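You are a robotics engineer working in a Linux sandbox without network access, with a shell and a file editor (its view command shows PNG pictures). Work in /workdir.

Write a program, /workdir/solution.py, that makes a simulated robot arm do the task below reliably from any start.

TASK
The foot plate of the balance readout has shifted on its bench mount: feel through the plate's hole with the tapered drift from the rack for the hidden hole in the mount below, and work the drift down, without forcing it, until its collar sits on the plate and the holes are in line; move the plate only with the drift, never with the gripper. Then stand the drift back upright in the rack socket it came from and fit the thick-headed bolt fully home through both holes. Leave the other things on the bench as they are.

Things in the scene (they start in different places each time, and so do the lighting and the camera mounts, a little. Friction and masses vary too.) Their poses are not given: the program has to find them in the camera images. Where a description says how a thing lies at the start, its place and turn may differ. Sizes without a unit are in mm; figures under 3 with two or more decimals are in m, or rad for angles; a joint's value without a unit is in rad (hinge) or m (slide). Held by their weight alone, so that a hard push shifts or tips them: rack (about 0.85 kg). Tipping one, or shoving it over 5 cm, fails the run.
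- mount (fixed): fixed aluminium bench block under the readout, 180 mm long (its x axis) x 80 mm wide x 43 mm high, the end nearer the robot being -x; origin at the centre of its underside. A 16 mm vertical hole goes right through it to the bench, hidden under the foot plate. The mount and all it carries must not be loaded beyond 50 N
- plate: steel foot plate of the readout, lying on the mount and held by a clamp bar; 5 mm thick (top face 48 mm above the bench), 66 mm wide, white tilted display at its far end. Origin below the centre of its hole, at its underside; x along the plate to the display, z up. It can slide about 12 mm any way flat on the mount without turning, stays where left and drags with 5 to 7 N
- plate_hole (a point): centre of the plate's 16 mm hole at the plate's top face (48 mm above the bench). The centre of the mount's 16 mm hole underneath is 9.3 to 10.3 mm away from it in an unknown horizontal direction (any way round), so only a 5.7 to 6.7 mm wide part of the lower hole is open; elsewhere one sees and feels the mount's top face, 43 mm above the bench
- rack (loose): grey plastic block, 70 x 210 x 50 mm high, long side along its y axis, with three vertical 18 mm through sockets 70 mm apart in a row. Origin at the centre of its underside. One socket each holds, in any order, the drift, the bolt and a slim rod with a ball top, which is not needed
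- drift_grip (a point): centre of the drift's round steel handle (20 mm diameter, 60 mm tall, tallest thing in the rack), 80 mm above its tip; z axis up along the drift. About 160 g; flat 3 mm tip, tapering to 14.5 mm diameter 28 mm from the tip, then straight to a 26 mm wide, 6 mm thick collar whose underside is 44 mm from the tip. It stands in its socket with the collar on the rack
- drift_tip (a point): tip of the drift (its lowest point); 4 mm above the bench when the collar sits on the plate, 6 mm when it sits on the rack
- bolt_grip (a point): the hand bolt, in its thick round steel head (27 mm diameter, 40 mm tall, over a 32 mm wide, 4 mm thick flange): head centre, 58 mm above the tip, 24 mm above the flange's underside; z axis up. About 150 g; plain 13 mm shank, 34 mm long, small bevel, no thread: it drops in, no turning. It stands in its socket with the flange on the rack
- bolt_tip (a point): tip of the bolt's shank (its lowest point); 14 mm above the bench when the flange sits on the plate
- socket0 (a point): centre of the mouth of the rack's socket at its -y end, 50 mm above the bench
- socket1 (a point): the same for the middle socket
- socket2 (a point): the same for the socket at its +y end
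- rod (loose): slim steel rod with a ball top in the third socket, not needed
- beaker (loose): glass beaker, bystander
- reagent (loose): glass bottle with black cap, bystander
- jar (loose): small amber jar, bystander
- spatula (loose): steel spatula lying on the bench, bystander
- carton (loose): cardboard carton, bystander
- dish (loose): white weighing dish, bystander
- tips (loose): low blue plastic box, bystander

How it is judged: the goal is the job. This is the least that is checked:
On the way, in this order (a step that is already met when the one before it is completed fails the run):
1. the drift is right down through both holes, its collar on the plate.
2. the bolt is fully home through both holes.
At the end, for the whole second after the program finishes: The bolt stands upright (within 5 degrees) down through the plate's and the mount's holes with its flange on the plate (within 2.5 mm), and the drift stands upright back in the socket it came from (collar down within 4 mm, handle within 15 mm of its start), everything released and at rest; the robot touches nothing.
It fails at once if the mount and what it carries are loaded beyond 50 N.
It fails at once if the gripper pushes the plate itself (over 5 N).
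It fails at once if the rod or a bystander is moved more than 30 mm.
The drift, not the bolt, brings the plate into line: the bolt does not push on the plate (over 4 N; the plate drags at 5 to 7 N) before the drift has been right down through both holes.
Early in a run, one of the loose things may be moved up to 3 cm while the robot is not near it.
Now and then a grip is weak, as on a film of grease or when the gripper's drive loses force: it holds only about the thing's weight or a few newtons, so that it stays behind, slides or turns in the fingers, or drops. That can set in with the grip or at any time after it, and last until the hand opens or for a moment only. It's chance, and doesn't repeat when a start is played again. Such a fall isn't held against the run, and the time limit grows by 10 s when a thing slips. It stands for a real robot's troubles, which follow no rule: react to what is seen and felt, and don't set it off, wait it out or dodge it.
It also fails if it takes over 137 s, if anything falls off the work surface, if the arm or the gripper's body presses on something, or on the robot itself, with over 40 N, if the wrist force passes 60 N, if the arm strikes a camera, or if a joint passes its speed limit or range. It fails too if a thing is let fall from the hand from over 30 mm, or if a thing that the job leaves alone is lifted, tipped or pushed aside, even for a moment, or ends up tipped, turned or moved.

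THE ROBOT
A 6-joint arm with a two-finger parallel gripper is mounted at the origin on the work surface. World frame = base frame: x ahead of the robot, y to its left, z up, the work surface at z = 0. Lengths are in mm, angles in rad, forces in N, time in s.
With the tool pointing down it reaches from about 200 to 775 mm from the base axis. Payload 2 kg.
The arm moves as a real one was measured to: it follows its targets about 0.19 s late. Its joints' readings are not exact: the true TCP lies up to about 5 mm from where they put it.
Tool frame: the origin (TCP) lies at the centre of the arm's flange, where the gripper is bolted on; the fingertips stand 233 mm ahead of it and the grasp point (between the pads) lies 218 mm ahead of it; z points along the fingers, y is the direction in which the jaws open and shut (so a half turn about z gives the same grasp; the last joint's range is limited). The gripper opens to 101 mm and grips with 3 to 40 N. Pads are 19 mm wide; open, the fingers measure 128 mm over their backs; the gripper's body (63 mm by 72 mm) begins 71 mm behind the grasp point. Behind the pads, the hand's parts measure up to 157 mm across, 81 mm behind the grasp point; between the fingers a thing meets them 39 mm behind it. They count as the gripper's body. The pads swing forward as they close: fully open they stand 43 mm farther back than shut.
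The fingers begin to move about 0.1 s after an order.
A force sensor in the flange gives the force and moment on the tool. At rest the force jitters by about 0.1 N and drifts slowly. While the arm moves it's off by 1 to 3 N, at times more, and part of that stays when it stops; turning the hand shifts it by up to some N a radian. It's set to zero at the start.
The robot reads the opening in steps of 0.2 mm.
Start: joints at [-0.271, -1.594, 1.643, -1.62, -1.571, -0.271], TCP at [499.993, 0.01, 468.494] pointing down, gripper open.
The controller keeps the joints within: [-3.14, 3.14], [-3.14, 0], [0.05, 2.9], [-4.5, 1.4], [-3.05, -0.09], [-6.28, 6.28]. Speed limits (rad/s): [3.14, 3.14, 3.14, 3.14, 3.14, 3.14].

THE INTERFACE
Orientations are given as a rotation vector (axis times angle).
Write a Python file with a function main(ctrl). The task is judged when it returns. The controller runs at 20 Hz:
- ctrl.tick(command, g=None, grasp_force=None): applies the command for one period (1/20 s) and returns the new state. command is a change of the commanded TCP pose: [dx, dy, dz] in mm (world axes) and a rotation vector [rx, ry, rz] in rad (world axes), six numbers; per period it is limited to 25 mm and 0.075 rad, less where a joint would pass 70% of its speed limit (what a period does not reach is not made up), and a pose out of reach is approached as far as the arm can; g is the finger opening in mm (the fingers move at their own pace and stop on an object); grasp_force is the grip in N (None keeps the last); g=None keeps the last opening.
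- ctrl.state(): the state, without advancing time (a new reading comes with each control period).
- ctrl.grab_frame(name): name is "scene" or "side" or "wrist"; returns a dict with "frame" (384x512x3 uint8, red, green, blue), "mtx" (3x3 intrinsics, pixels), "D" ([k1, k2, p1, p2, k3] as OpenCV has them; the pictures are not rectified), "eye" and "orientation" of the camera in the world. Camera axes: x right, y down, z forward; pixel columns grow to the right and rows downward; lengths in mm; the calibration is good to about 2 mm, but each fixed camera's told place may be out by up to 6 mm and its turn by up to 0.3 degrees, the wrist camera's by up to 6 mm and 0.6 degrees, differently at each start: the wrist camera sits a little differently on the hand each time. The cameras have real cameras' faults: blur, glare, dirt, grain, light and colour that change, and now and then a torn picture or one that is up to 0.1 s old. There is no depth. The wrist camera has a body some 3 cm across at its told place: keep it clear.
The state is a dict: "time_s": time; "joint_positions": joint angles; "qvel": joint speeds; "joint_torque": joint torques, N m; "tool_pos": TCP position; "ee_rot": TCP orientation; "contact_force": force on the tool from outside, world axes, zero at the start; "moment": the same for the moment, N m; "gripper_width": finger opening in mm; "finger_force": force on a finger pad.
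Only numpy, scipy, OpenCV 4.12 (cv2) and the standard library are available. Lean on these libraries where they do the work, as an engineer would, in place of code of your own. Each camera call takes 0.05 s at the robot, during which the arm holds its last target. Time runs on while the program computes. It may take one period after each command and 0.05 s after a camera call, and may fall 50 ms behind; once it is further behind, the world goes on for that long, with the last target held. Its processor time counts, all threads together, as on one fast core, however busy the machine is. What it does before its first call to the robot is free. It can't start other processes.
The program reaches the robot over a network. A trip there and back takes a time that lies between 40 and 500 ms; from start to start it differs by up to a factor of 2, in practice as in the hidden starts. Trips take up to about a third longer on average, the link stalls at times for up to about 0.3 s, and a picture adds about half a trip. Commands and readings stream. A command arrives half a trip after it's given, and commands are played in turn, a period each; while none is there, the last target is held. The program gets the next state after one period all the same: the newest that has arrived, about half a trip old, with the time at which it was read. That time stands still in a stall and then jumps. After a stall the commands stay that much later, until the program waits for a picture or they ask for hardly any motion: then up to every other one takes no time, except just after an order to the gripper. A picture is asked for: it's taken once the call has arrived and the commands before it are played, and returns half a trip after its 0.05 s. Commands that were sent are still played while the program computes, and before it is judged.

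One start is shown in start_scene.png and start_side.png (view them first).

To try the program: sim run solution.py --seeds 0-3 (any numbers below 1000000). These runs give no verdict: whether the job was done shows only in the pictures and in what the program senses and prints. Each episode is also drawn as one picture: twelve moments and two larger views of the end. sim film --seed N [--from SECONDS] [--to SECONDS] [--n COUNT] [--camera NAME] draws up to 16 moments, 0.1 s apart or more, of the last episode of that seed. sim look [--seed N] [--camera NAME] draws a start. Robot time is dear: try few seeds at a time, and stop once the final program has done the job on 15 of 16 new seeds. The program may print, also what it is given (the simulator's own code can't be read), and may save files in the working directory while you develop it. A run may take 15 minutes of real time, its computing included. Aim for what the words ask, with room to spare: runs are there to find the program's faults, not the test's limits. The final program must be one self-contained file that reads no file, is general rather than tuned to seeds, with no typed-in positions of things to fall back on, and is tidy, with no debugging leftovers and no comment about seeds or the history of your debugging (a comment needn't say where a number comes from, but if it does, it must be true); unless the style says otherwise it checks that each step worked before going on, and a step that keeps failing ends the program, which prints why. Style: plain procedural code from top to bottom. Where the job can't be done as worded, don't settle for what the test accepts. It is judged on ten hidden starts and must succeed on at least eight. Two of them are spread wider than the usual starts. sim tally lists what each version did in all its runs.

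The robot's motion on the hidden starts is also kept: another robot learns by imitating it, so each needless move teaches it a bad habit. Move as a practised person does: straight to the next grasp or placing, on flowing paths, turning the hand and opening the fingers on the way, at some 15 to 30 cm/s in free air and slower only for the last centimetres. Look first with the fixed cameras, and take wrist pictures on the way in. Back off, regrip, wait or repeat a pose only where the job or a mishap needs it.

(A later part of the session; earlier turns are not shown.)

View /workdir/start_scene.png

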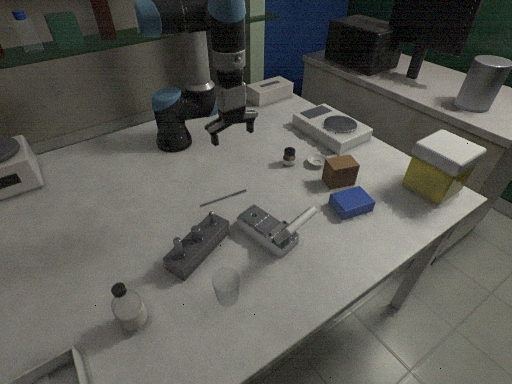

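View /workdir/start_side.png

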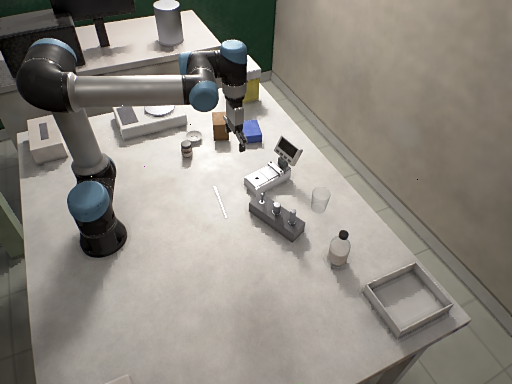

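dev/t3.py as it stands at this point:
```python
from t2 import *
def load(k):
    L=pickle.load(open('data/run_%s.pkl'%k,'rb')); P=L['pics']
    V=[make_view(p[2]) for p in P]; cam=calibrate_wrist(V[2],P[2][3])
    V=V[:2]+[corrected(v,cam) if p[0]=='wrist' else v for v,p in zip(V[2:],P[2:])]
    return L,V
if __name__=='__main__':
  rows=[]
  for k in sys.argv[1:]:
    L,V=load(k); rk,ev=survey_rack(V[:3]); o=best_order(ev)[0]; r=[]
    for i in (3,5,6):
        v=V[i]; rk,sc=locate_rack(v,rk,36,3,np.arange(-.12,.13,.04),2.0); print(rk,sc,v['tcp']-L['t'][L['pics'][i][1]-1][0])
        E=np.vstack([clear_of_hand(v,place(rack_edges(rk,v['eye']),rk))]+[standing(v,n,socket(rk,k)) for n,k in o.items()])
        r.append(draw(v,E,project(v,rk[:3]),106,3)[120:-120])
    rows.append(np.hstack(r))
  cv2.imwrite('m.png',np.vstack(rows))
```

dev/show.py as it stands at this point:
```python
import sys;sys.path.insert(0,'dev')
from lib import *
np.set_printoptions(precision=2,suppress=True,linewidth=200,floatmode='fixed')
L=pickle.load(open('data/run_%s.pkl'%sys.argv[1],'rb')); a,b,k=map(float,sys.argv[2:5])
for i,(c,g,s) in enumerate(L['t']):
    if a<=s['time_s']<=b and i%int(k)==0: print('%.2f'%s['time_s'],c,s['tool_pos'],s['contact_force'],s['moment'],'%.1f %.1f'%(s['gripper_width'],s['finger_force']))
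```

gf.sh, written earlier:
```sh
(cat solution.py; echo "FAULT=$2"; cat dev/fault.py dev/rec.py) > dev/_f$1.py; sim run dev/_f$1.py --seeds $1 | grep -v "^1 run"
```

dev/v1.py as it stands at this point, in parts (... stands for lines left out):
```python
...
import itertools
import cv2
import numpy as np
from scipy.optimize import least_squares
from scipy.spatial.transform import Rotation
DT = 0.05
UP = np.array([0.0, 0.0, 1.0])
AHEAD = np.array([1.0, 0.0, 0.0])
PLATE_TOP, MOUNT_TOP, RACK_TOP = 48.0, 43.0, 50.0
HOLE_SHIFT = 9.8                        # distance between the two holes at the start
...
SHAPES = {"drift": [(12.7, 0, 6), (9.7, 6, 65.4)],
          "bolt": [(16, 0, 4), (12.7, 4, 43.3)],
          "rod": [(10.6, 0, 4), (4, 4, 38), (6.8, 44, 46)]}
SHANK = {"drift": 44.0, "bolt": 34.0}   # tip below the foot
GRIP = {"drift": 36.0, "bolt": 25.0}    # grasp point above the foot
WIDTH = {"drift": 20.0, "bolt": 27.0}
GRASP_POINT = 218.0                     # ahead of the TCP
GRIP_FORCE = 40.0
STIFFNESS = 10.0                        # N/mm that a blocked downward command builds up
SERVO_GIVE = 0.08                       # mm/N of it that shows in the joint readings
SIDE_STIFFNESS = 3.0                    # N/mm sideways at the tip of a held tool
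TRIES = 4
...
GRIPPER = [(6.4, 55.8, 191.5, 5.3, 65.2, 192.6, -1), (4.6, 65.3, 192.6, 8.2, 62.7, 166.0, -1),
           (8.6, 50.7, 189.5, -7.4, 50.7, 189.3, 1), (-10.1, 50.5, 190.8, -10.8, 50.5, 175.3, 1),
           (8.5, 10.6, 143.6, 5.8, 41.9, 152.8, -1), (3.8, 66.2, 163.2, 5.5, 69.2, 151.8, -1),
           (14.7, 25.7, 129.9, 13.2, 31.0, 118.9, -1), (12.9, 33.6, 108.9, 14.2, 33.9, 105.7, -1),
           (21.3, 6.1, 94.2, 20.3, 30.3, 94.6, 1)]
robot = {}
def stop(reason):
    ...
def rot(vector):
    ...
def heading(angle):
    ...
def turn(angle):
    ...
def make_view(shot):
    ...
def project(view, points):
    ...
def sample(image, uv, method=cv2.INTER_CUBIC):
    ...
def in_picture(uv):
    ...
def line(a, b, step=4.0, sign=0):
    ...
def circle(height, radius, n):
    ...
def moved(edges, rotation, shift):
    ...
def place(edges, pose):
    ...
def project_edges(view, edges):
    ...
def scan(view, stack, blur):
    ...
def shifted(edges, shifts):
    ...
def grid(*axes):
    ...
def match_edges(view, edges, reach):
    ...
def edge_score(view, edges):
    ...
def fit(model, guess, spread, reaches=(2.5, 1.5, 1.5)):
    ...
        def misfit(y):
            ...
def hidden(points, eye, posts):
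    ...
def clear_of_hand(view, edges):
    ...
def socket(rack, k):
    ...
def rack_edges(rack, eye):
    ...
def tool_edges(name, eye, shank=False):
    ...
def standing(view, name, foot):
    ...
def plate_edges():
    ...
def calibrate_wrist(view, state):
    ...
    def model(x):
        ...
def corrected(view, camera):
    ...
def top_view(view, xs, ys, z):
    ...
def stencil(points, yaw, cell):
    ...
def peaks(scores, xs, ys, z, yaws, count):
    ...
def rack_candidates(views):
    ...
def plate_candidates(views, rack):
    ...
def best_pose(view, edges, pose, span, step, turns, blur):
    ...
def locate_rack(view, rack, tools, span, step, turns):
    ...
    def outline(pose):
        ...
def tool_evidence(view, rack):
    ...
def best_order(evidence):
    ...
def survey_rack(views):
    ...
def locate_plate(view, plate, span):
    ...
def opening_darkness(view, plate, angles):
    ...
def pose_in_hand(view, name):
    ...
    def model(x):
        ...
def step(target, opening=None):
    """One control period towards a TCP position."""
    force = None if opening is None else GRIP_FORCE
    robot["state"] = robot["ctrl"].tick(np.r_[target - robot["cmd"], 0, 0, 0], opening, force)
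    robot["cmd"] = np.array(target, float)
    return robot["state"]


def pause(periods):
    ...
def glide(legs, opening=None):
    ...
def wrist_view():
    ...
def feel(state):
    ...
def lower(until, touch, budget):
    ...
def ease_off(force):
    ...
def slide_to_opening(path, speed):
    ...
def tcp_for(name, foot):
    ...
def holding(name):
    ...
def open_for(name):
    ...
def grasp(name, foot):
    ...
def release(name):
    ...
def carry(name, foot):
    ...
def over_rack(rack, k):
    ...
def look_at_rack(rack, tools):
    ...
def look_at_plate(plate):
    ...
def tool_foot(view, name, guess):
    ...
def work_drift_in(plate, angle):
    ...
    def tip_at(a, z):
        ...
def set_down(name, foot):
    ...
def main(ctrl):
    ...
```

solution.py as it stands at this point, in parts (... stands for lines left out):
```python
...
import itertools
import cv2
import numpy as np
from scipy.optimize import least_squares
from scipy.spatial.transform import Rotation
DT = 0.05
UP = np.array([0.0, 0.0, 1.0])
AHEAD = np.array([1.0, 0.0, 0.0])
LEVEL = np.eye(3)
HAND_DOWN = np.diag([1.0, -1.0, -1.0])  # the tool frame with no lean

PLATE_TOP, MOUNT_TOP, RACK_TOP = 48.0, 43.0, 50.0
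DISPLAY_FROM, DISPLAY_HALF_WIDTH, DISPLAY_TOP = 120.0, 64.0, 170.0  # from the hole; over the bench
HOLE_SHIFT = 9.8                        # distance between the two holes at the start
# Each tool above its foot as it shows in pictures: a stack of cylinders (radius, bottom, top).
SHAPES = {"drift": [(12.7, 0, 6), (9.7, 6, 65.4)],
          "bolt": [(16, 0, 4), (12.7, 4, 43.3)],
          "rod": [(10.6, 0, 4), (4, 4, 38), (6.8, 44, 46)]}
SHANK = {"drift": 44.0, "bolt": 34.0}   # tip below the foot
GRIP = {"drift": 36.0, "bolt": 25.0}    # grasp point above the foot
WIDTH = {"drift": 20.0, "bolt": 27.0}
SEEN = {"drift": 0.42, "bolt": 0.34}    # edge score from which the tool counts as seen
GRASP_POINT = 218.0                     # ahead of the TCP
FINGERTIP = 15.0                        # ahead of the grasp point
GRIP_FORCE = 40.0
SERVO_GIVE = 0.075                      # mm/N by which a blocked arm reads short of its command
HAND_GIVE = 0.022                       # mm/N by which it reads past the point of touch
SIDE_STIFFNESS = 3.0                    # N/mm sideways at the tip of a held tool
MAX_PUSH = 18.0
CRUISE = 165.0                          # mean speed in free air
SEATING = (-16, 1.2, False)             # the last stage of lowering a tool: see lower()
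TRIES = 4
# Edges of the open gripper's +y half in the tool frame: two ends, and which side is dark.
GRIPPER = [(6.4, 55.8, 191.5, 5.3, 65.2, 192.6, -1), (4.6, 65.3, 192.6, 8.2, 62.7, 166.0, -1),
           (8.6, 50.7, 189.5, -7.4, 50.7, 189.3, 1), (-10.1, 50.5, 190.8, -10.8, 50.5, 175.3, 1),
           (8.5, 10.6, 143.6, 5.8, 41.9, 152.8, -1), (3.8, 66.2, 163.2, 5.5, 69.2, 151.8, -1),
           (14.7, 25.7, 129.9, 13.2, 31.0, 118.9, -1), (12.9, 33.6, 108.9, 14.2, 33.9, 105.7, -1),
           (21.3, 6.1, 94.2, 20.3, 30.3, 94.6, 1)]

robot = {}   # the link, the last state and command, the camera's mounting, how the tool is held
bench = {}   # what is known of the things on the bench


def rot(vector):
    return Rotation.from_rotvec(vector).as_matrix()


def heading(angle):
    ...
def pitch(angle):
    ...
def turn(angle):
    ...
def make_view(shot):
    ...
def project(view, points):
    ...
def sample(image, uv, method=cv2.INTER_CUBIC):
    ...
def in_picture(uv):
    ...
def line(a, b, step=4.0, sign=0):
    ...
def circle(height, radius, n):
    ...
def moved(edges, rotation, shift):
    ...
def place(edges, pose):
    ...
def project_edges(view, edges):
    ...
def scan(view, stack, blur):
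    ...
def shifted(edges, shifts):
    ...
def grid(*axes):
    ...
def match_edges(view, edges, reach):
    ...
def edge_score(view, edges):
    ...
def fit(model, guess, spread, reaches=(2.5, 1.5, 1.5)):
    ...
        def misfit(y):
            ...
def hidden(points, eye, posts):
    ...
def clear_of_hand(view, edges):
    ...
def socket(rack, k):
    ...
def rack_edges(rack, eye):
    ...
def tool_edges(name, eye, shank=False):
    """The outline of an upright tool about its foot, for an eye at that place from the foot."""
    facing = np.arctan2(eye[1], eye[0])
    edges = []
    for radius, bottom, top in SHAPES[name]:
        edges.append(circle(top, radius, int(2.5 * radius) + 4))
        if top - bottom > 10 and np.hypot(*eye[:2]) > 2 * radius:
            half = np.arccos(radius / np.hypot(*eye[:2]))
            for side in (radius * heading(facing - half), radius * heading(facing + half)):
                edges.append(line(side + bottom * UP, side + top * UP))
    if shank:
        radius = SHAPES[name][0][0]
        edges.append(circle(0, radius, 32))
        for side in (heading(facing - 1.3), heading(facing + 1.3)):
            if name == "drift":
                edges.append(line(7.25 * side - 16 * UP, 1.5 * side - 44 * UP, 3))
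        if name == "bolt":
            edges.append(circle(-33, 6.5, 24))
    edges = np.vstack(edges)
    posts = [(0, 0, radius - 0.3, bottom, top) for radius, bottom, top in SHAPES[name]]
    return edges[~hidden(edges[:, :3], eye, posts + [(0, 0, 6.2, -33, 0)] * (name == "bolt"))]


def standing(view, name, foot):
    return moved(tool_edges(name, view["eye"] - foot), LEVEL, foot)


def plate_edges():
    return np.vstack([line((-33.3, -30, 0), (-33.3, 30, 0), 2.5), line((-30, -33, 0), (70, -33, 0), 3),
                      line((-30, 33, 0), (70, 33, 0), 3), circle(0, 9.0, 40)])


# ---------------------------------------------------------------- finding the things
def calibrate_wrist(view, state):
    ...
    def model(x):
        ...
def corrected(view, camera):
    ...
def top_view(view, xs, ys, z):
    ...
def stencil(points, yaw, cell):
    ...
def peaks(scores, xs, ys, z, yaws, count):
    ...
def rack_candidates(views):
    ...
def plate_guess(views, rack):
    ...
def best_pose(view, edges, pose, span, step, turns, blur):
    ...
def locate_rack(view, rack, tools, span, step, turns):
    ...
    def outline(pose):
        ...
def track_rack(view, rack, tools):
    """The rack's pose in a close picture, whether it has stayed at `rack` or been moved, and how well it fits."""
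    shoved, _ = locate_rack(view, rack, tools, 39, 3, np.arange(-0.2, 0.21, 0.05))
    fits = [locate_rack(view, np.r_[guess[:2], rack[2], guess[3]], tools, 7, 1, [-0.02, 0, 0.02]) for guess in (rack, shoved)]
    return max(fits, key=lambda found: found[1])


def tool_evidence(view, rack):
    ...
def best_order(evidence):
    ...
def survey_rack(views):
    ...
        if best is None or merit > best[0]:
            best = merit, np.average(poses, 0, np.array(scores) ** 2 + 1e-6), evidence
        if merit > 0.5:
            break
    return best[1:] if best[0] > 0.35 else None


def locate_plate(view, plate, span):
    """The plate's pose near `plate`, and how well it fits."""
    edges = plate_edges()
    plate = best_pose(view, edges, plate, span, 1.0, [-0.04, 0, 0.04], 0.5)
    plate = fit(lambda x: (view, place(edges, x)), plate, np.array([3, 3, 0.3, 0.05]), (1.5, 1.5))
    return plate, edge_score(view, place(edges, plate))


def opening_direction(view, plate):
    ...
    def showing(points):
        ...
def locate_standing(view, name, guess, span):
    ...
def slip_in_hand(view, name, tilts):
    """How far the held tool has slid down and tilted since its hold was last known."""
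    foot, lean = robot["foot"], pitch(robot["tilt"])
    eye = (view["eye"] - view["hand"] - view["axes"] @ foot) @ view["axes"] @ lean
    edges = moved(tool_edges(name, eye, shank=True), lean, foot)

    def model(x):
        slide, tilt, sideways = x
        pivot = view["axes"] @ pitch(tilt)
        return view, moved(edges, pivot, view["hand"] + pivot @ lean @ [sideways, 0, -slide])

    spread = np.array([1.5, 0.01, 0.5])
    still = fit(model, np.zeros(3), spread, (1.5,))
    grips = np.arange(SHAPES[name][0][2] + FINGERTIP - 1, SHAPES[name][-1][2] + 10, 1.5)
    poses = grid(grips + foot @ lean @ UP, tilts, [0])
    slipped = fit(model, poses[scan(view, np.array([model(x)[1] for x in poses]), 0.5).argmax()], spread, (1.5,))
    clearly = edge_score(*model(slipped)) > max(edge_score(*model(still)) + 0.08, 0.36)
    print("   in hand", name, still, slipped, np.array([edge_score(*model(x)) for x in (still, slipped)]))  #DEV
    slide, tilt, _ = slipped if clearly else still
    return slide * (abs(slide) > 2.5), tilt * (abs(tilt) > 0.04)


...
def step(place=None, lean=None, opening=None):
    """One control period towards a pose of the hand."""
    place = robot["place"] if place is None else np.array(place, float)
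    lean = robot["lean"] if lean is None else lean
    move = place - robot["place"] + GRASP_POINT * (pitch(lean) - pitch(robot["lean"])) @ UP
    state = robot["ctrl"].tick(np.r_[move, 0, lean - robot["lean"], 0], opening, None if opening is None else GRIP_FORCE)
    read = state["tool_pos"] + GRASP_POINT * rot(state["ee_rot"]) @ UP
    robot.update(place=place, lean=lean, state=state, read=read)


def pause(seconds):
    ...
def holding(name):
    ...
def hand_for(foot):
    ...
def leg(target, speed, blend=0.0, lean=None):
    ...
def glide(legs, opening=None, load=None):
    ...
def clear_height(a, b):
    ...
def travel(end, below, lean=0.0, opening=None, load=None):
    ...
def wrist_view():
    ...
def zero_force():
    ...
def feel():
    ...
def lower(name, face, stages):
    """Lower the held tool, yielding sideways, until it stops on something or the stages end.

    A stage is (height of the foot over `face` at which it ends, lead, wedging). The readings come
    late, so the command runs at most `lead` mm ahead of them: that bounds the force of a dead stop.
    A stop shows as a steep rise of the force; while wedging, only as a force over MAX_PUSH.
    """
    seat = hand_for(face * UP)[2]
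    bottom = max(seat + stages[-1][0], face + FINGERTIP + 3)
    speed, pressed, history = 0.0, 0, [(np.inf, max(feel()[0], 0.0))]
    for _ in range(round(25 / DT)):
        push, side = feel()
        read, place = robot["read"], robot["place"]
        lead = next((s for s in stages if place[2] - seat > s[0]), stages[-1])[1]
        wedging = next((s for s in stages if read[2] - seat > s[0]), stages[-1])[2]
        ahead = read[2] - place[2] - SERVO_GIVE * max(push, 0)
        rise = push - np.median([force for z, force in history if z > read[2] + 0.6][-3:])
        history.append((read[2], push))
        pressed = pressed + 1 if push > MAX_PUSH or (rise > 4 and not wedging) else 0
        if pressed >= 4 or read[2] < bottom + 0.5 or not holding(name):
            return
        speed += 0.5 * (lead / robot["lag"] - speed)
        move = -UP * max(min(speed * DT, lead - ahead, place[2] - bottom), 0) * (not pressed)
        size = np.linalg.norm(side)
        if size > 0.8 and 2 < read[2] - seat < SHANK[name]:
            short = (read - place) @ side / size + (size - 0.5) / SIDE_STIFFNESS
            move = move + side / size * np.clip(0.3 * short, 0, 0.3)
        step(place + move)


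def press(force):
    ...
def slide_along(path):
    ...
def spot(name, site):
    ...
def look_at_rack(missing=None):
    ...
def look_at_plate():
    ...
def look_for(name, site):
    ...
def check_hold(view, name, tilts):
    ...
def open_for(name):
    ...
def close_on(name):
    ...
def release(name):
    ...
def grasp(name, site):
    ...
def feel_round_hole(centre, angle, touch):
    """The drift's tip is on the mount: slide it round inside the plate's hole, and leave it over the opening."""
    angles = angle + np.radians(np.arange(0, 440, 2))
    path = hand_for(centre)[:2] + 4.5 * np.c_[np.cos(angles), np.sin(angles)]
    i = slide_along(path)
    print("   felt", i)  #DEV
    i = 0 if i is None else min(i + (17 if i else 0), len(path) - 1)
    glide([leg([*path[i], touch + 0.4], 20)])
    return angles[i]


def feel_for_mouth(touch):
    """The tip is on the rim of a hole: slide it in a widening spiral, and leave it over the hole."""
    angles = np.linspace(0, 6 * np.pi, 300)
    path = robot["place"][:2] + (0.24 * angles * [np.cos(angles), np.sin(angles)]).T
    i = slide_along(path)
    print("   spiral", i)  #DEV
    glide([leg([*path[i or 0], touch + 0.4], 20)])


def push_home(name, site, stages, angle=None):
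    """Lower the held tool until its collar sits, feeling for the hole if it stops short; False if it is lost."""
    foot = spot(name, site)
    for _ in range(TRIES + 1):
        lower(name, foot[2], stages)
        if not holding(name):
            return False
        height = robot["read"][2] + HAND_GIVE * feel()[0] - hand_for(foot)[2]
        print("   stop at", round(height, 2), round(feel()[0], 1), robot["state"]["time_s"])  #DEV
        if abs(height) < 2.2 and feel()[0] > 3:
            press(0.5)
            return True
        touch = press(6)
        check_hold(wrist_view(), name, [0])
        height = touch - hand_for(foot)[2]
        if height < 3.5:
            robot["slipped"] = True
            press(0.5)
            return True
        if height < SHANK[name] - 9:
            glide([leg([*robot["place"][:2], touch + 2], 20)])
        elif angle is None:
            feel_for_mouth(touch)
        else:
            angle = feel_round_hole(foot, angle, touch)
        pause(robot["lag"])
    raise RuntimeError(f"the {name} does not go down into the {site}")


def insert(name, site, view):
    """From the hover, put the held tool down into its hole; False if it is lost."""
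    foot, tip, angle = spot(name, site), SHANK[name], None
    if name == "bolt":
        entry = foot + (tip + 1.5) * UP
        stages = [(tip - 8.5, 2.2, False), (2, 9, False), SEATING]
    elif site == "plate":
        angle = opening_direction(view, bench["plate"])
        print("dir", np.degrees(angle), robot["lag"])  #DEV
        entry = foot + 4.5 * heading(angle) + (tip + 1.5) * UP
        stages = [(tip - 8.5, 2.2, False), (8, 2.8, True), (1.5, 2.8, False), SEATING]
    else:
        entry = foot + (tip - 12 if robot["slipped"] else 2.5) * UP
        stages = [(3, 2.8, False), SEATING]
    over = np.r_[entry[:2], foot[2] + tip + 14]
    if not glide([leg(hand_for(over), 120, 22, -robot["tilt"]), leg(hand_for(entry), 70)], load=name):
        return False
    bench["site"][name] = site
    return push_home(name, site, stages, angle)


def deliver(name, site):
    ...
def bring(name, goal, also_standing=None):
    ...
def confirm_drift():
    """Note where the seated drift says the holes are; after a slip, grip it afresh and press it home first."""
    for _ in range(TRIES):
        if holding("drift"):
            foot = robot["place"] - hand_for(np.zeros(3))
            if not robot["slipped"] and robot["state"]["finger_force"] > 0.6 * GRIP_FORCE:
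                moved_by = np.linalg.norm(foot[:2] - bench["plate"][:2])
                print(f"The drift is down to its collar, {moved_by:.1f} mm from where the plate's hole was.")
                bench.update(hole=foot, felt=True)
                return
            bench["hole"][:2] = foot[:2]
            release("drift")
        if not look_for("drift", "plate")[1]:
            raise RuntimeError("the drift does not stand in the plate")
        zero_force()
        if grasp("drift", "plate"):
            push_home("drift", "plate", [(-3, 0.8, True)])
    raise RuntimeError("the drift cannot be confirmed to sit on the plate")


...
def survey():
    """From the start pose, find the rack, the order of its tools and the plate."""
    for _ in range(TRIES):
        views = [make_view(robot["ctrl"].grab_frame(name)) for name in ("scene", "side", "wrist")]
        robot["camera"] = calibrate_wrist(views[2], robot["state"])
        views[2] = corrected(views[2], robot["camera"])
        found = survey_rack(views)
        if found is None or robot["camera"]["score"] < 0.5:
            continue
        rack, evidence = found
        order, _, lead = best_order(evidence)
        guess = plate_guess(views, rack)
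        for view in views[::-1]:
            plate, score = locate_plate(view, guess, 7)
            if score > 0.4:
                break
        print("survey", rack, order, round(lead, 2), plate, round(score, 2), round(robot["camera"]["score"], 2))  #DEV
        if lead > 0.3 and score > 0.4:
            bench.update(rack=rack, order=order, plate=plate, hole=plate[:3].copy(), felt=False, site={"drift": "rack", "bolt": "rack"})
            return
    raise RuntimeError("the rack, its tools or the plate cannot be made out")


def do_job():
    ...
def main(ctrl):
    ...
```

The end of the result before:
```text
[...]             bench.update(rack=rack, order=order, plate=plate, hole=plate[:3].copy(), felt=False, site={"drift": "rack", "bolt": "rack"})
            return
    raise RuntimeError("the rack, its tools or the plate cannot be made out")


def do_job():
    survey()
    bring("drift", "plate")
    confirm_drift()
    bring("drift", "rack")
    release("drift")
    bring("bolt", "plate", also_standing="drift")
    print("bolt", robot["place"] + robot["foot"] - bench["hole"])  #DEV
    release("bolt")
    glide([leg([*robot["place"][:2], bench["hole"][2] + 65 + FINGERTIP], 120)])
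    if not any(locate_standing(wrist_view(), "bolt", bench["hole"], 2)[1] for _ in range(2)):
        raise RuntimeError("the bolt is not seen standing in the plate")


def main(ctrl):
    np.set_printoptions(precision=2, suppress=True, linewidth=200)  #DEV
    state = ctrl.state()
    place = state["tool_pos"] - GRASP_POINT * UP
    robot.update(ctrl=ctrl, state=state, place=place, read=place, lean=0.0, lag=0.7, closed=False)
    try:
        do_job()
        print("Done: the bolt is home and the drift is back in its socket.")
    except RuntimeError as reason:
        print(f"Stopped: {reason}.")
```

```bash
cd /workdir; python3 - <<'E'
s=open('solution.py').read()
def rep(a,b):
    global s
    assert s.count(a)==1,(s.count(a),a)
    s=s.replace(a,b)
rep('''        lead = next((s for s in stages if place[2] - seat > s[0]), stages[-1])[1]
        wedging = next((s for s in stages if read[2] - seat > s[0]), stages[-1])[2]
''','''        commanded, reached = (next((s for s in stages if p[2] - seat > s[0]), stages[-1]) for p in (place, read))
        lead, wedging = min(commanded[1], reached[1]), reached[2]
''')
rep("[(tip - 8.5, 2.2, False), (2, 9, False), SEATING]","[(tip - 7.5, 2.2, False), (1.5, 7, False), SEATING]")
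rep('''DISPLAY_FROM, DISPLAY_HALF_WIDTH, DISPLAY_TOP = 120.0, 64.0, 170.0  # from the hole; over the bench
''','''DISPLAY_FROM = 120.0                    # along the plate from its hole
DISPLAY_HALF_WIDTH, DISPLAY_TOP = 64.0, 170.0
''')
rep('''    state = robot["ctrl"].tick(np.r_[move, 0, lean - robot["lean"], 0], opening, None if opening is None else GRIP_FORCE)
''','''    force = None if opening is None else GRIP_FORCE
    state = robot["ctrl"].tick(np.r_[move, 0, lean - robot["lean"], 0], opening, force)
''')
rep('''hole=plate[:3].copy(), felt=False, site={"drift": "rack", "bolt": "rack"})''','''hole=plate[:3].copy(), felt=False,
                         site={"drift": "rack", "bolt": "rack"})''')
rep('''robot = {}   # the link, the last state and command, the camera's mounting, how the tool is held
bench = {}   # what is known of the things on the bench
''','''# The link and its lag, the commanded and the read pose, the wrist camera's mounting, the force
# sensor's zero, and the held tool's foot and tilt in the hand.
robot = {}
# The poses of rack and plate, the tools' sockets ("order"), the site where each tool last stood,
# and the hole's place, which is "felt" once the drift has gone through both holes.
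bench = {}
''')
rep('''    foot, lean = robot["foot"], pitch(robot["tilt"])
    eye = (view["eye"] - view["hand"] - view["axes"] @ foot) @ view["axes"] @ lean
    edges = moved(tool_edges(name, eye, shank=True), lean, foot)
''','''    foot, held = robot["foot"], pitch(robot["tilt"])
    eye = (view["eye"] - view["hand"] - view["axes"] @ foot) @ view["axes"] @ held
    edges = moved(tool_edges(name, eye, shank=True), held, foot)
''')
rep("pivot @ lean @","pivot @ held @"); rep("foot @ lean @ UP","foot @ held @ UP")
rep('''    i = slide_along(path)
    print("   felt", i)  #DEV
    i = 0 if i is None else min(i + (17 if i else 0), len(path) - 1)
''','''    i = slide_along(path)
    print("   felt", i)  #DEV
    i = min(i + 17, len(path) - 1) if i else 0  # the opening's middle is some 35 degrees past its edge
''')
rep('''        if height < SHANK[name] - 9:
            glide''','''        print(f"The {name} has stopped {height:.0f} mm short.")
        if height < SHANK[name] - 9:
            glide''')
rep('''            press(0.5)
            return True
        touch = press(6)''','''            print(f"The {name} sits in the {site}, {height:+.1f} mm from the expected height.")
            press(0.5)
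            return True
        touch = press(6)''')
rep('''                print(f"The drift is down to its collar, {moved_by:.1f} mm from where the plate's hole was.")''','''                print(f"The drift has come to stand {moved_by:.1f} mm from where the plate's hole was.")''')
rep('''        for side in (heading(facing - 1.3), heading(facing + 1.3)):
            if name == "drift":
                edges.append(line(7.25 * side - 16 * UP, 1.5 * side - 44 * UP, 3))
        if name == "bolt":
            edges''','''        if name == "drift":
            for side in (heading(facing - 1.3), heading(facing + 1.3)):
                edges.append(line(7.25 * side - 16 * UP, 1.5 * side - 44 * UP, 3))
        else:
            edges''')
rep('''        radius = SHAPES[name][0][0]
        edges.append(circle(0, radius, 32))''','''        edges.append(circle(0, SHAPES[name][0][0], 32))''')
rep('''    fits = [locate_rack(view, np.r_[guess[:2], rack[2], guess[3]], tools, 7, 1, [-0.02, 0, 0.02]) for guess in (rack, shoved)]''','''    shoved[2] = rack[2]
    fits = [locate_rack(view, guess, tools, 7, 1, [-0.02, 0, 0.02]) for guess in (rack, shoved)]''')
open('solution.py','w').write(s)
E
awk 'length>125 && !/#DEV/{print NR": "length}' solution.py
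cat >> dev/fault.py <<'E'
_gr=grasp
def grasp(name,site):
    if (name,site) not in FAULT.get('hold',{}): return _gr(name,site)
    up,ln=FAULT['hold'].pop((name,site)); place=spot(name,site)+(GRIP[name]+up)*UP
    glide([leg([*place[:2],robot['place'][2]-8],120,12,ln),leg(place,100)]); pause(.2)
    robot.update(foot=-GRIP[name]*UP,tilt=0.0,slipped=False); print('## hold',name,up,ln); return close_on(name)
E
sh dev/gf.sh 21 "{'hold':{('drift','rack'):(12,0.15),('bolt','rack'):(9,-0.12)}}" >o1 & sh dev/gf.sh 22 "{'wrongdir':-1.7,'grip':[(1,290,9999,19.9)]}" > o2 & sh dev/gf.sh 23 "{'hold':{('drift','rack'):(24,0),('bolt','rack'):(16,0.07)},'wrongdir':3.1}" > o3 & wait; cat o1 o2 o3 | cut -c1-170
```

```text
seed 21: ran (60.37 s, 1.43 s of it while the program computed)
  peaks (forces smoothed over 0.04 s; joint_speed as a share of its limit): {'wrist_N': 25.02, 'joint_speed': 0.2}
  printed:
    survey [ 526.04 -300.38   50.29   -0.63] {'drift': 2, 'bolt': 1, 'rod': 0} 0.96 [493.22 216.58  47.94  -0.29] 0.72 0.84
    rack [ 527.05 -301.28   51.31   -0.64] 0.63 [ 1.01 -0.9   1.02 -0.01] 4.175
       standing drift [-0.63  0.27  0.  ] 0.61
    ## hold drift 12 0.15
    plate [490.42 216.61  49.27  -0.29] 0.72 [-2.8   0.03 -0.04] 11.2333
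       in hand drift [ 0.71 -0.01  0.15] [12.35 -0.15 -0.18] [0.31 0.66]
    The drift has slid 12 mm and turned -8 degrees in the fingers.
    dir 45.0 0.5
       stop at -0.1 13.1 25.175
    The drift sits in the plate, -0.1 mm from the expected height.
       standing drift [ 0.13 -0.26  0.  ] 0.52
       stop at 0.38 20.4 30.7583
    The drift sits in the plate, +0.4 mm from the expected height.
    The drift has come to stand 4.4 mm from where the plate's hole was.
    rack [ 527.11 -301.36   51.42   -0.64] 0.64 [ 0.06 -0.08  0.11 -0.  ] 35.0833
       in hand drift [ 1.79 -0.01  0.1 ] [ 2.74 -0.04  0.04] [0.57 0.62]
       stop at 0.71 8.0 38.3083
    The drift sits in the rack, +0.7 mm from the expected height.
    rack [ 529.1  -301.25   50.89   -0.66] 0.64 [ 1.99  0.11 -0.53 -0.02] 40.9417
       standing bolt [-0.85  0.34 -0.  ] 0.6
       standing drift [-0.01  1.19 -0.  ] 0.52
    ## hold bolt 9 -0.12
    plate [498.5  220.39  49.76  -0.29] 0.67 [4.77 0.87 0.15] 48.3083
       in hand bolt [ 0.66  0.01 -0.3 ] [10.29  0.11 -0.53] [0.48 0.66]
    The bolt has slid 10 mm and turned 6 degrees in the fingers.
       stop at -1.8 9.2 56.7083
    The bolt sits in the plate, -1.8 mm from the expected height.
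    bolt [-3.86  0.   -1.64]
       standing bolt [1.  0.1 0. ] 0.45
    Done: the bolt is home and the drift is back in its socket.
    log 1132549
seed 21 drawn, picture: /workdir/pics/film_50_21.png
seed 22: ran (89.98 s, 1.56 s of it while the program computed)
  peaks (forces smoothed over 0.04 s; joint_speed as a share of its limit): {'wrist_N': 23.96, 'joint_speed': 0.17}
  printed:
    survey [ 588.03 -262.47   50.14    0.56] {'drift': 2, 'bolt': 0, 'rod': 1} 1.3 [565.05  42.78  48.02   0.09] 0.66 0.84
    rack [ 589.15 -267.16   51.79    0.55] 0.62 [ 1.12 -4.69  1.66 -0.01] 4.475
       standing drift [-0.77  0.16 -0.  ] 0.6
    plate [565.51  42.92  49.78   0.1 ] 0.64 [ 0.46  0.14 -0.01] 9.675
       in hand drift [ 0.9  -0.   -0.47] [ 0.78 -0.   -0.38] [0.7 0.7]
    dir 257.59717482776006 0.65
       stop at 38.99 7.2 13.8083
       in hand drift [ 0.98 -0.   -0.57] [ 1.11 -0.   -0.64] [0.63 0.63]
    The drift has stopped 39 mm short.
       felt 30
    ## fault 19.9 21.525
       stop at -14.35 10.8 43.2
       in hand drift [ 0.58 -0.    0.17] [-14.86   0.    -0.15] [0.44 0.53]
    The drift has slid -15 mm and turned 0 degrees in the fingers.
       standing drift [-5.19  0.67 -0.  ] 0.43
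       stop at 0.26 19.9 50.6583
    The drift sits in the plate, +0.3 mm from the expected height.
    The drift has come to stand 0.6 mm from where the plate's hole was.
    rack [ 589.07 -267.27   51.34    0.55] 0.66 [-0.08 -0.11 -0.46 -0.  ] 53.8417
       in hand drift [0.71 0.   0.16] [ 4.12 -0.18  0.25] [0.56 0.65]
    The drift has slid 4 mm and turned -10 degrees in the fingers.
       stop at -2.73 6.7 67.3083
       in hand drift [0.15 0.   0.08] [0.18 0.   0.07] [0.59 0.58]
    rack [ 589.78 -266.11   51.04    0.55] 0.63 [ 0.71  1.16 -0.29 -0.  ] 71.3417
       standing bolt [-0.45 -0.08 -0.  ] 0.64
       standing drift [-0.39 -0.03 -0.  ] 0.63
    plate [574.76  42.49  49.88   0.1 ] 0.65 [ 9.54 -0.92 -0.11] 77.2583
       in hand bolt [-0.06  0.01 -0.24] [-0.31  0.01 -0.12] [0.72 0.72]
       stop at -0.78 6.8 86.0167
    The bolt sits in the plate, -0.8 mm from the expected height.
    bolt [ 0.    0.   -0.83]
       standing bolt [0.51 0.73 0.  ] 0.52
    Done: the bolt is home and the drift is back in its socket.
    log 1143747
seed 22 drawn, picture: /workdir/pics/film_51_22.png
seed 23: ran (67.48 s, 1.57 s of it while the program computed)
  peaks (forces smoothed over 0.04 s; joint_speed as a share of its limit): {'wrist_N': 22.08, 'joint_speed': 0.18}
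  printed:
    survey [ 486.31 -220.4    49.64   -0.29] {'drift': 2, 'bolt': 1, 'rod': 0} 1.16 [617.51 185.34  48.03  -0.27] 0.7 0.78
    rack [ 488.77 -223.12   51.49   -0.3 ] 0.56 [ 2.46 -2.72  1.85 -0.02] 4.325
       standing drift [-0.63  0.3   0.  ] 0.54
    ## hold drift 24 0
    plate [614.34 185.8   49.52  -0.28] 0.56 [-3.17  0.46  0.04] 9.925
       in hand drift [ 0.81 -0.01  0.18] [24.1  -0.   -0.06] [0.32 0.61]
    The drift has slid 24 mm and turned -0 degrees in the fingers.
    dir 222.6169164905552 0.7000000000000001
       stop at 39.05 5.5 14.2667
       in hand drift [ 0.37  0.   -0.31] [ 0.    0.   -0.21] [0.51 0.51]
    The drift has stopped 39 mm short.
       felt 68
       stop at 0.54 9.2 31.725
    The drift sits in the plate, +0.5 mm from the expected height.
       standing drift [-1.38 -0.41 -0.  ] 0.5
       stop at 0.39 19.3 38.4167
    The drift sits in the plate, +0.4 mm from the expected height.
    The drift has come to stand 6.9 mm from where the plate's hole was.
    rack [ 489.29 -223.07   51.58   -0.31] 0.59 [ 0.52  0.05  0.1  -0.  ] 42.4583
       in hand drift [ 1.69 -0.02  0.19] [ 2.37 -0.03 -0.13] [0.68 0.69]
       stop at 0.24 5.5 46.5833
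    The drift sits in the rack, +0.2 mm from the expected height.
    rack [ 490.27 -223.09   52.09   -0.31] 0.55 [ 0.98 -0.02  0.5  -0.  ] 49.5083
       standing bolt [-1.29  0.36 -0.  ] 0.55
       standing drift [-0.   0.7 -0. ] 0.55
    ## hold bolt 16 0.07
    plate [620.8  190.71  49.78  -0.28] 0.56 [ 1.67 -0.07 -0.08] 55.475
       in hand bolt [0.27 0.   0.02] [16.59 -0.05 -0.39] [0.31 0.62]
    The bolt has slid 17 mm and turned -3 degrees in the fingers.
       stop at 0.73 5.7 63.5667
    The bolt sits in the plate, +0.7 mm from the expected height.
    bolt [3.14 0.6  0.73]
       standing bolt [ 1.77 -0.1   0.  ] 0.49
    Done: the bolt is home and the drift is back in its socket.
    log 1136848
seed 23 drawn, picture: /workdir/pics/film_52_23.png
```

```bash
cd /workdir; python3 - <<'E'
s=open('solution.py').read()
def rep(a,b):
    global s
    assert s.count(a)==1,(s.count(a),a)
    s=s.replace(a,b)
def between(a,b,new=''):
    global s
    i=s.index(a); j=s.index(b,i); s=s[:i]+new+s[j:]
between("def plate_edges","# ------",'''def plate_edges(view, plate, tool):
    """The plate's edges in its own frame, with its open hole or with the named tool standing in it."""
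    edges = [line((-33.3, -30, 0), (-33.3, 30, 0), 2.5), line((-30, -33, 0), (70, -33, 0), 3),
             line((-30, 33, 0), (70, 33, 0), 3)]
    if tool is None:
        return np.vstack(edges + [circle(0, 9.0, 40)])
    eye = (view["eye"] - plate[:3]) @ turn(plate[3])
    edges = np.vstack(edges + [line((33.3, -30, 0), (33.3, 30, 0), 2.5)])
    return np.vstack([edges[~hidden(edges[:, :3], eye, [(0, 0, 15, 0, 66)])], tool_edges(tool, eye)])


''')
rep('''def locate_plate(view, plate, span):
    """The plate's pose near `plate`, and how well it fits."""
    edges = plate_edges()
''','''def locate_plate(view, plate, span, tool=None):
    """The plate's pose near `plate`, and how well it fits."""
    edges = plate_edges(view, plate, tool)
''')
open('solution.py','w').write(s)
E
cat > dev/t9.py <<'E'
from t3 import *
rng=np.random.default_rng(0); ims=[]
for k in '1143747 1132549 1136848 1143119 1155824 1144363 1134944 1137872 1150207 1123759 1137332 1133375'.split():
    L,V=load(k); rk,ev=survey_rack(V[:3]); o=best_order(ev)[0]; rk,_=locate_rack(V[3],rk,o,12,1.5,[-.03,0,.03])
    pl,_=locate_plate(V[2],plate_guess(V[:3],rk),7); pl[2]=rk[2]-2; pl,_=locate_plate(V[4],pl,18)
    W=[p[3]['gripper_width'] for p in L['pics']]
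    ib=[i for i in range(len(V)) if 25<W[i]<28 and V[i]['hand'][2]>130][0]; p2,_=locate_plate(V[ib],pl,18)
    for i in range(5,len(V)):
        if W[i]>40 and np.linalg.norm(V[i]['hand'][:2]-p2[:2])<40:
            n='drift' if i<ib else 'bolt'; q,sc=locate_plate(V[i],pl,13,n); print(k,n,q-p2,round(sc,2),round(edge_score(V[i],standing(V[i],n,q[:3])),2))
            ims.append(draw(V[i],place(plate_edges(V[i],q,n),q),project(V[i],q[:3]),45,4))
cv2.imwrite('m.png',np.vstack([np.hstack(ims[:5]),np.hstack(ims[5:10])]))
E
python3 dev/t9.py
```

View /workdir/m.png

```text
1143747 drift [-9.06  0.73  0.17 -0.02] 0.38 0.41
1143747 bolt [1.11 0.72 0.1  0.  ] 0.52 0.48
1132549 drift [ 1.14  0.39  0.13 -0.01] 0.53 0.44
1132549 bolt [ 1.47  0.43  0.24 -0.  ] 0.58 0.5
Traceback (most recent call last):
  File "/workdir/dev/t9.py", line 7, in <module>
    ib=[i for i in range(len(V)) if 25<W[i]<28 and V[i]['hand'][2]>130][0]; p2,_=locate_plate(V[ib],pl,18)
       ~~~~~~~~~~~~~~~~~~~~~~~~~~~~~~~~~~~~~~~~~~~~~~~~~~~~~~~~~~~~~~~~^^^
IndexError: list index out of range
```

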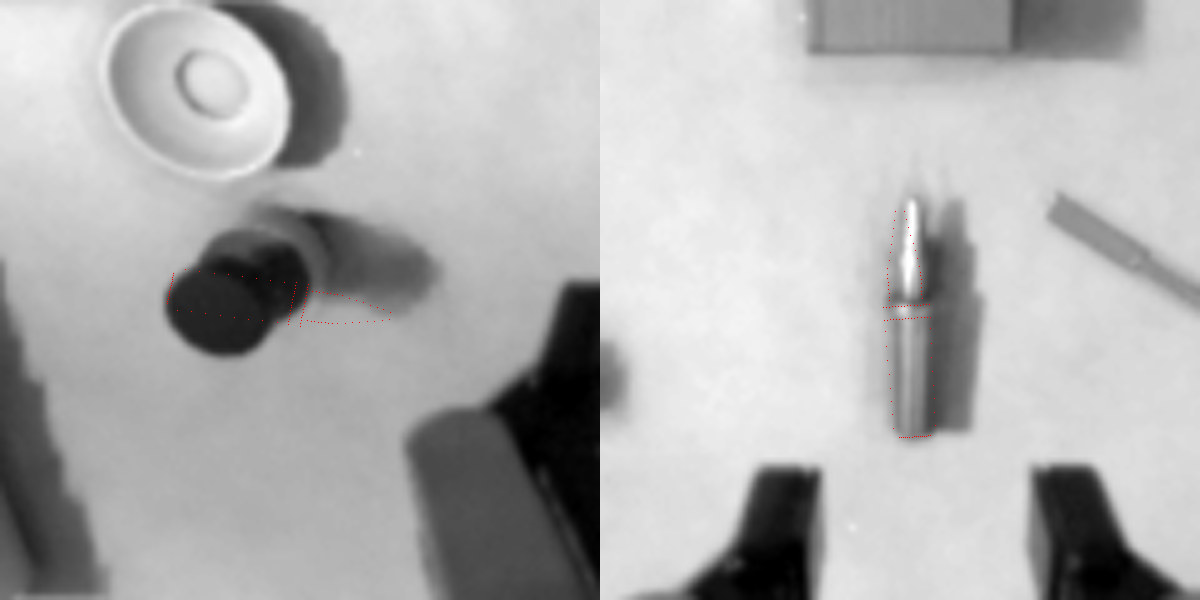

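```bash
cd /workdir; sed -i 's/25<W\[i\]<28/23<W[i]<28/' dev/t9.py; python3 dev/t9.py; python3 dev/show.py 1143747 40 53 5
```

View /workdir/m.png

```text
1143747 drift [-9.06  0.73  0.17 -0.02] 0.38 0.41
1143747 bolt [1.11 0.72 0.1  0.  ] 0.52 0.48
1132549 drift [ 1.14  0.39  0.13 -0.01] 0.53 0.44
1132549 bolt [ 1.47  0.43  0.24 -0.  ] 0.58 0.5
1136848 drift [-0.3   0.19  0.01 -0.  ] 0.51 0.51
1136848 bolt [-0.1   0.31  0.   -0.02] 0.51 0.53
1143119 drift [ 2.   -0.12  0.04 -0.01] 0.55 0.52
1143119 bolt [-0.16  1.38  0.15 -0.01] 0.54 0.5
1155824 drift [-0.65  0.01  0.03  0.01] 0.5 0.5
1155824 bolt [ 1.4   1.26  0.2  -0.01] 0.55 0.57
1144363 drift [ 0.27 -1.64 -0.16 -0.  ] 0.54 0.52
1144363 bolt [ 2.29 -1.85 -0.17  0.01] 0.48 0.39
1134944 bolt [ 0.96  0.49  0.12 -0.  ] 0.51 0.5
1137872 bolt [0.11 0.35 0.15 0.  ] 0.56 0.56
1150207 bolt [ 0.79  0.94  0.01 -0.  ] 0.57 0.48
1123759 bolt [ 1.64 -0.3  -0.02  0.  ] 0.53 0.48
1137332 bolt [-0.21  0.68  0.03 -0.  ] 0.58 0.53
1133375 bolt [-0.21  0.55  0.16  0.  ] 0.43 0.43
40.03 [570.41  42.74 287.78] [570.90  42.48 289.18] [ 6.55 -2.10  9.96] [-0.73 -2.24 -0.03] 20.0 4.6
40.27 [570.41  42.74 287.78] [570.91  42.48 289.19] [ 6.62 -2.10  9.75] [-0.73 -2.22 -0.01] 20.0 4.6
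40.55 [570.41  42.74 287.78] [570.91  42.47 289.19] [ 6.50 -2.12  9.71] [-0.73 -2.23 -0.03] 20.0 4.6
40.81 [570.41  42.74 287.78] [570.91  42.48 289.19] [ 6.65 -2.19  9.70] [-0.73 -2.24  0.00] 20.0 4.6
41.01 [570.41  42.74 287.78] [570.91  42.48 289.19] [ 6.58 -2.04  9.61] [-0.72 -2.22 -0.01] 20.0 4.6
41.29 [570.41  42.74 287.78] [570.90  42.48 289.19] [ 6.44 -2.12  9.61] [-0.72 -2.23 -0.00] 20.0 4.6
41.54 [570.41  42.74 287.78] [570.91  42.48 289.19] [ 6.62 -2.01  9.71] [-0.71 -2.25 -0.01] 20.0 4.6
41.79 [570.41  42.74 287.78] [570.90  42.48 289.19] [ 6.67 -1.94  9.81] [-0.71 -2.26  0.00] 20.0 4.6
42.04 [570.41  42.74 287.78] [570.91  42.49 289.19] [ 6.55 -2.31  9.68] [-0.73 -2.25 -0.01] 20.0 4.6
42.25 [570.41  42.74 287.78] [570.91  42.48 289.19] [ 6.54 -1.97  9.73] [-0.73 -2.24 -0.02] 20.0 4.6
42.53 [570.41  42.74 287.78] [570.90  42.48 289.19] [ 6.75 -1.94  9.69] [-0.73 -2.24 -0.01] 20.0 4.6
42.77 [570.41  42.74 287.78] [570.91  42.48 289.20] [ 6.75 -2.12  9.58] [-0.73 -2.24 -0.03] 20.0 4.6
43.05 [570.41  42.74 287.78] [570.90  42.48 289.20] [ 6.75 -2.29  9.70] [-0.72 -2.25 -0.02] 20.0 4.6
43.24 [570.41  42.74 288.49] [570.91  42.48 289.19] [ 6.71 -2.15  9.56] [-0.72 -2.24 -0.00] 20.0 4.6
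43.52 [570.41  42.74 288.85] [570.91  42.49 289.19] [ 6.79 -2.13  9.77] [-0.73 -2.24 -0.03] 20.0 4.6
44.35 [570.41  42.74 289.10] [570.73  42.50 289.57] [ 5.56 -1.95  3.32] [-0.75 -1.79  0.01] 20.0 3.2
44.58 [570.41  42.74 289.61] [570.73  42.50 289.57] [ 5.36 -1.96  3.02] [-0.75 -1.80  0.03] 20.0 3.2
44.79 [570.41  42.74 289.61] [570.71  42.50 289.62] [ 5.40 -1.85  2.77] [-0.73 -1.67  0.03] 20.0 3.2
45.10 [570.41  42.74 294.87] [570.39  42.73 289.58] [-0.23  0.40  0.91] [ 0.03 -0.02  0.01] 41.6 0.0
45.35 [570.41  42.74 337.10] [570.39  42.74 289.61] [-0.22  0.31  0.72] [0.04 0.00 0.03] 42.0 0.0
45.52 [566.92  42.74 363.60] [570.37  42.74 290.67] [-0.34  0.04 -0.26] [ 0.02 -0.01  0.00] 42.0 0.0
45.84 [551.88  42.74 363.78] [570.72  42.68 326.23] [-0.38 -0.06  1.22] [ 0.02  0.00 -0.01] 42.0 0.0
46.07 [550.41  42.74 363.78] [570.45  42.74 345.12] [-0.90 -0.70 -0.65] [-0.02  0.02 -0.01] 42.0 0.0
46.34 [550.41  42.74 363.78] [565.06  42.71 361.53] [ 0.17  0.15 -0.06] [ 0.00 -0.03  0.01] 42.0 0.0
47.17 [554.83  42.94 361.39] [550.40  42.74 363.78] [ 0.08 -0.64  0.30] [-0.00 -0.01 -0.01] 42.0 0.0
47.41 [564.98  43.40 339.69] [550.41  42.74 363.79] [-0.09 -0.68  0.67] [ 0.00 -0.01 -0.01] 42.0 0.0
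47.66 [565.22  43.41 307.28] [553.54  42.89 362.08] [-0.72 -0.47  0.67] [-0.02  0.02  0.01] 42.0 0.0
47.92 [565.22  43.41 303.78] [563.23  43.29 343.58] [-0.05  0.27  1.39] [ 0.01 -0.04  0.00] 42.0 0.0
48.17 [565.22  43.41 303.78] [565.16  43.38 313.30] [ 0.29 -0.29 -0.56] [ 0.02 -0.01  0.01] 42.0 0.0
48.38 [565.22  43.41 303.78] [565.20  43.41 304.93] [-0.19 -0.25  0.59] [ 0.02 -0.02  0.01] 42.0 0.0
48.67 [565.22  43.41 303.78] [565.27  43.18 304.18] [-0.74 -3.17  4.77] [-0.96  0.11 -0.02] 18.5 36.0
48.92 [565.22  43.41 303.53] [565.26  43.18 304.19] [-0.76 -2.94  5.03] [-0.94  0.17 -0.02] 18.5 36.0
49.16 [565.22  43.41 303.22] [565.27  43.17 304.17] [-0.96 -3.17  5.46] [-0.94  0.19 -0.03] 18.5 36.0
49.43 [565.22  43.41 302.92] [565.27  43.18 304.09] [-2.15 -2.95  7.86] [-0.90  0.46 -0.01] 18.5 36.3
49.66 [565.22  43.41 302.61] [565.28  43.19 304.00] [-2.24 -2.61 10.18] [-0.85  0.61 -0.03] 18.5 36.5
49.86 [565.22  43.41 302.31] [565.29  43.20 303.93] [-2.57 -2.52 11.96] [-0.81  0.74 -0.02] 18.5 36.7
50.17 [565.22  43.41 302.01] [565.31  43.21 303.79] [-2.98 -2.06 15.05] [-0.72  0.97 -0.04] 18.5 37.1
50.42 [565.22  43.41 301.70] [565.33  43.22 303.68] [-3.56 -1.69 17.37] [-0.69  1.19 -0.03] 18.5 37.3
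50.66 [565.22  43.41 301.58] [565.34  43.24 303.60] [-4.19 -1.48 20.16] [-0.65  1.36 -0.01] 18.5 37.6
50.92 [565.22  43.41 305.21] [565.36  43.24 303.49] [-4.79 -1.44 22.89] [-0.58  1.56 -0.03] 18.5 37.9
51.15 [565.22  43.41 336.68] [565.35  43.25 303.51] [-4.11 -1.51 20.83] [-0.62  1.39 -0.04] 18.5 37.9
51.42 [565.20  43.29 394.85] [565.20  43.17 305.33] [ 0.38 -3.29 -3.38] [-1.08 -0.42 -0.02] 18.5 35.3
51.66 [563.06  29.10 426.20] [565.38  43.35 328.05] [-0.58 -0.13 -2.23] [0.01 0.02 0.01] 18.5 35.2
51.90 [555.65 -20.08 427.40] [565.45  43.38 365.88] [-0.28 -0.50 -1.60] [-0.01  0.01  0.02] 18.5 35.2
52.17 [544.62 -93.27 427.40] [565.17  40.79 405.43] [-0.05  0.06 -1.92] [ 0.08 -0.01  0.00] 18.5 35.2
52.40 [ 534.26 -161.99  427.40] [561.78  19.31 424.59] [ 0.36  1.20 -0.76] [ 0.14 -0.03 -0.02] 18.5 35.2
52.67 [ 528.41 -200.76  423.14] [553.33 -39.71 427.11] [-1.56  0.45 -1.36] [ 0.08 -0.00 -0.00] 18.5 35.2
52.89 [ 527.38 -207.59  419.79] [ 543.75 -104.91  427.26] [-0.51  0.21 -1.27] [-0.03  0.02  0.02] 18.5 35.2
```

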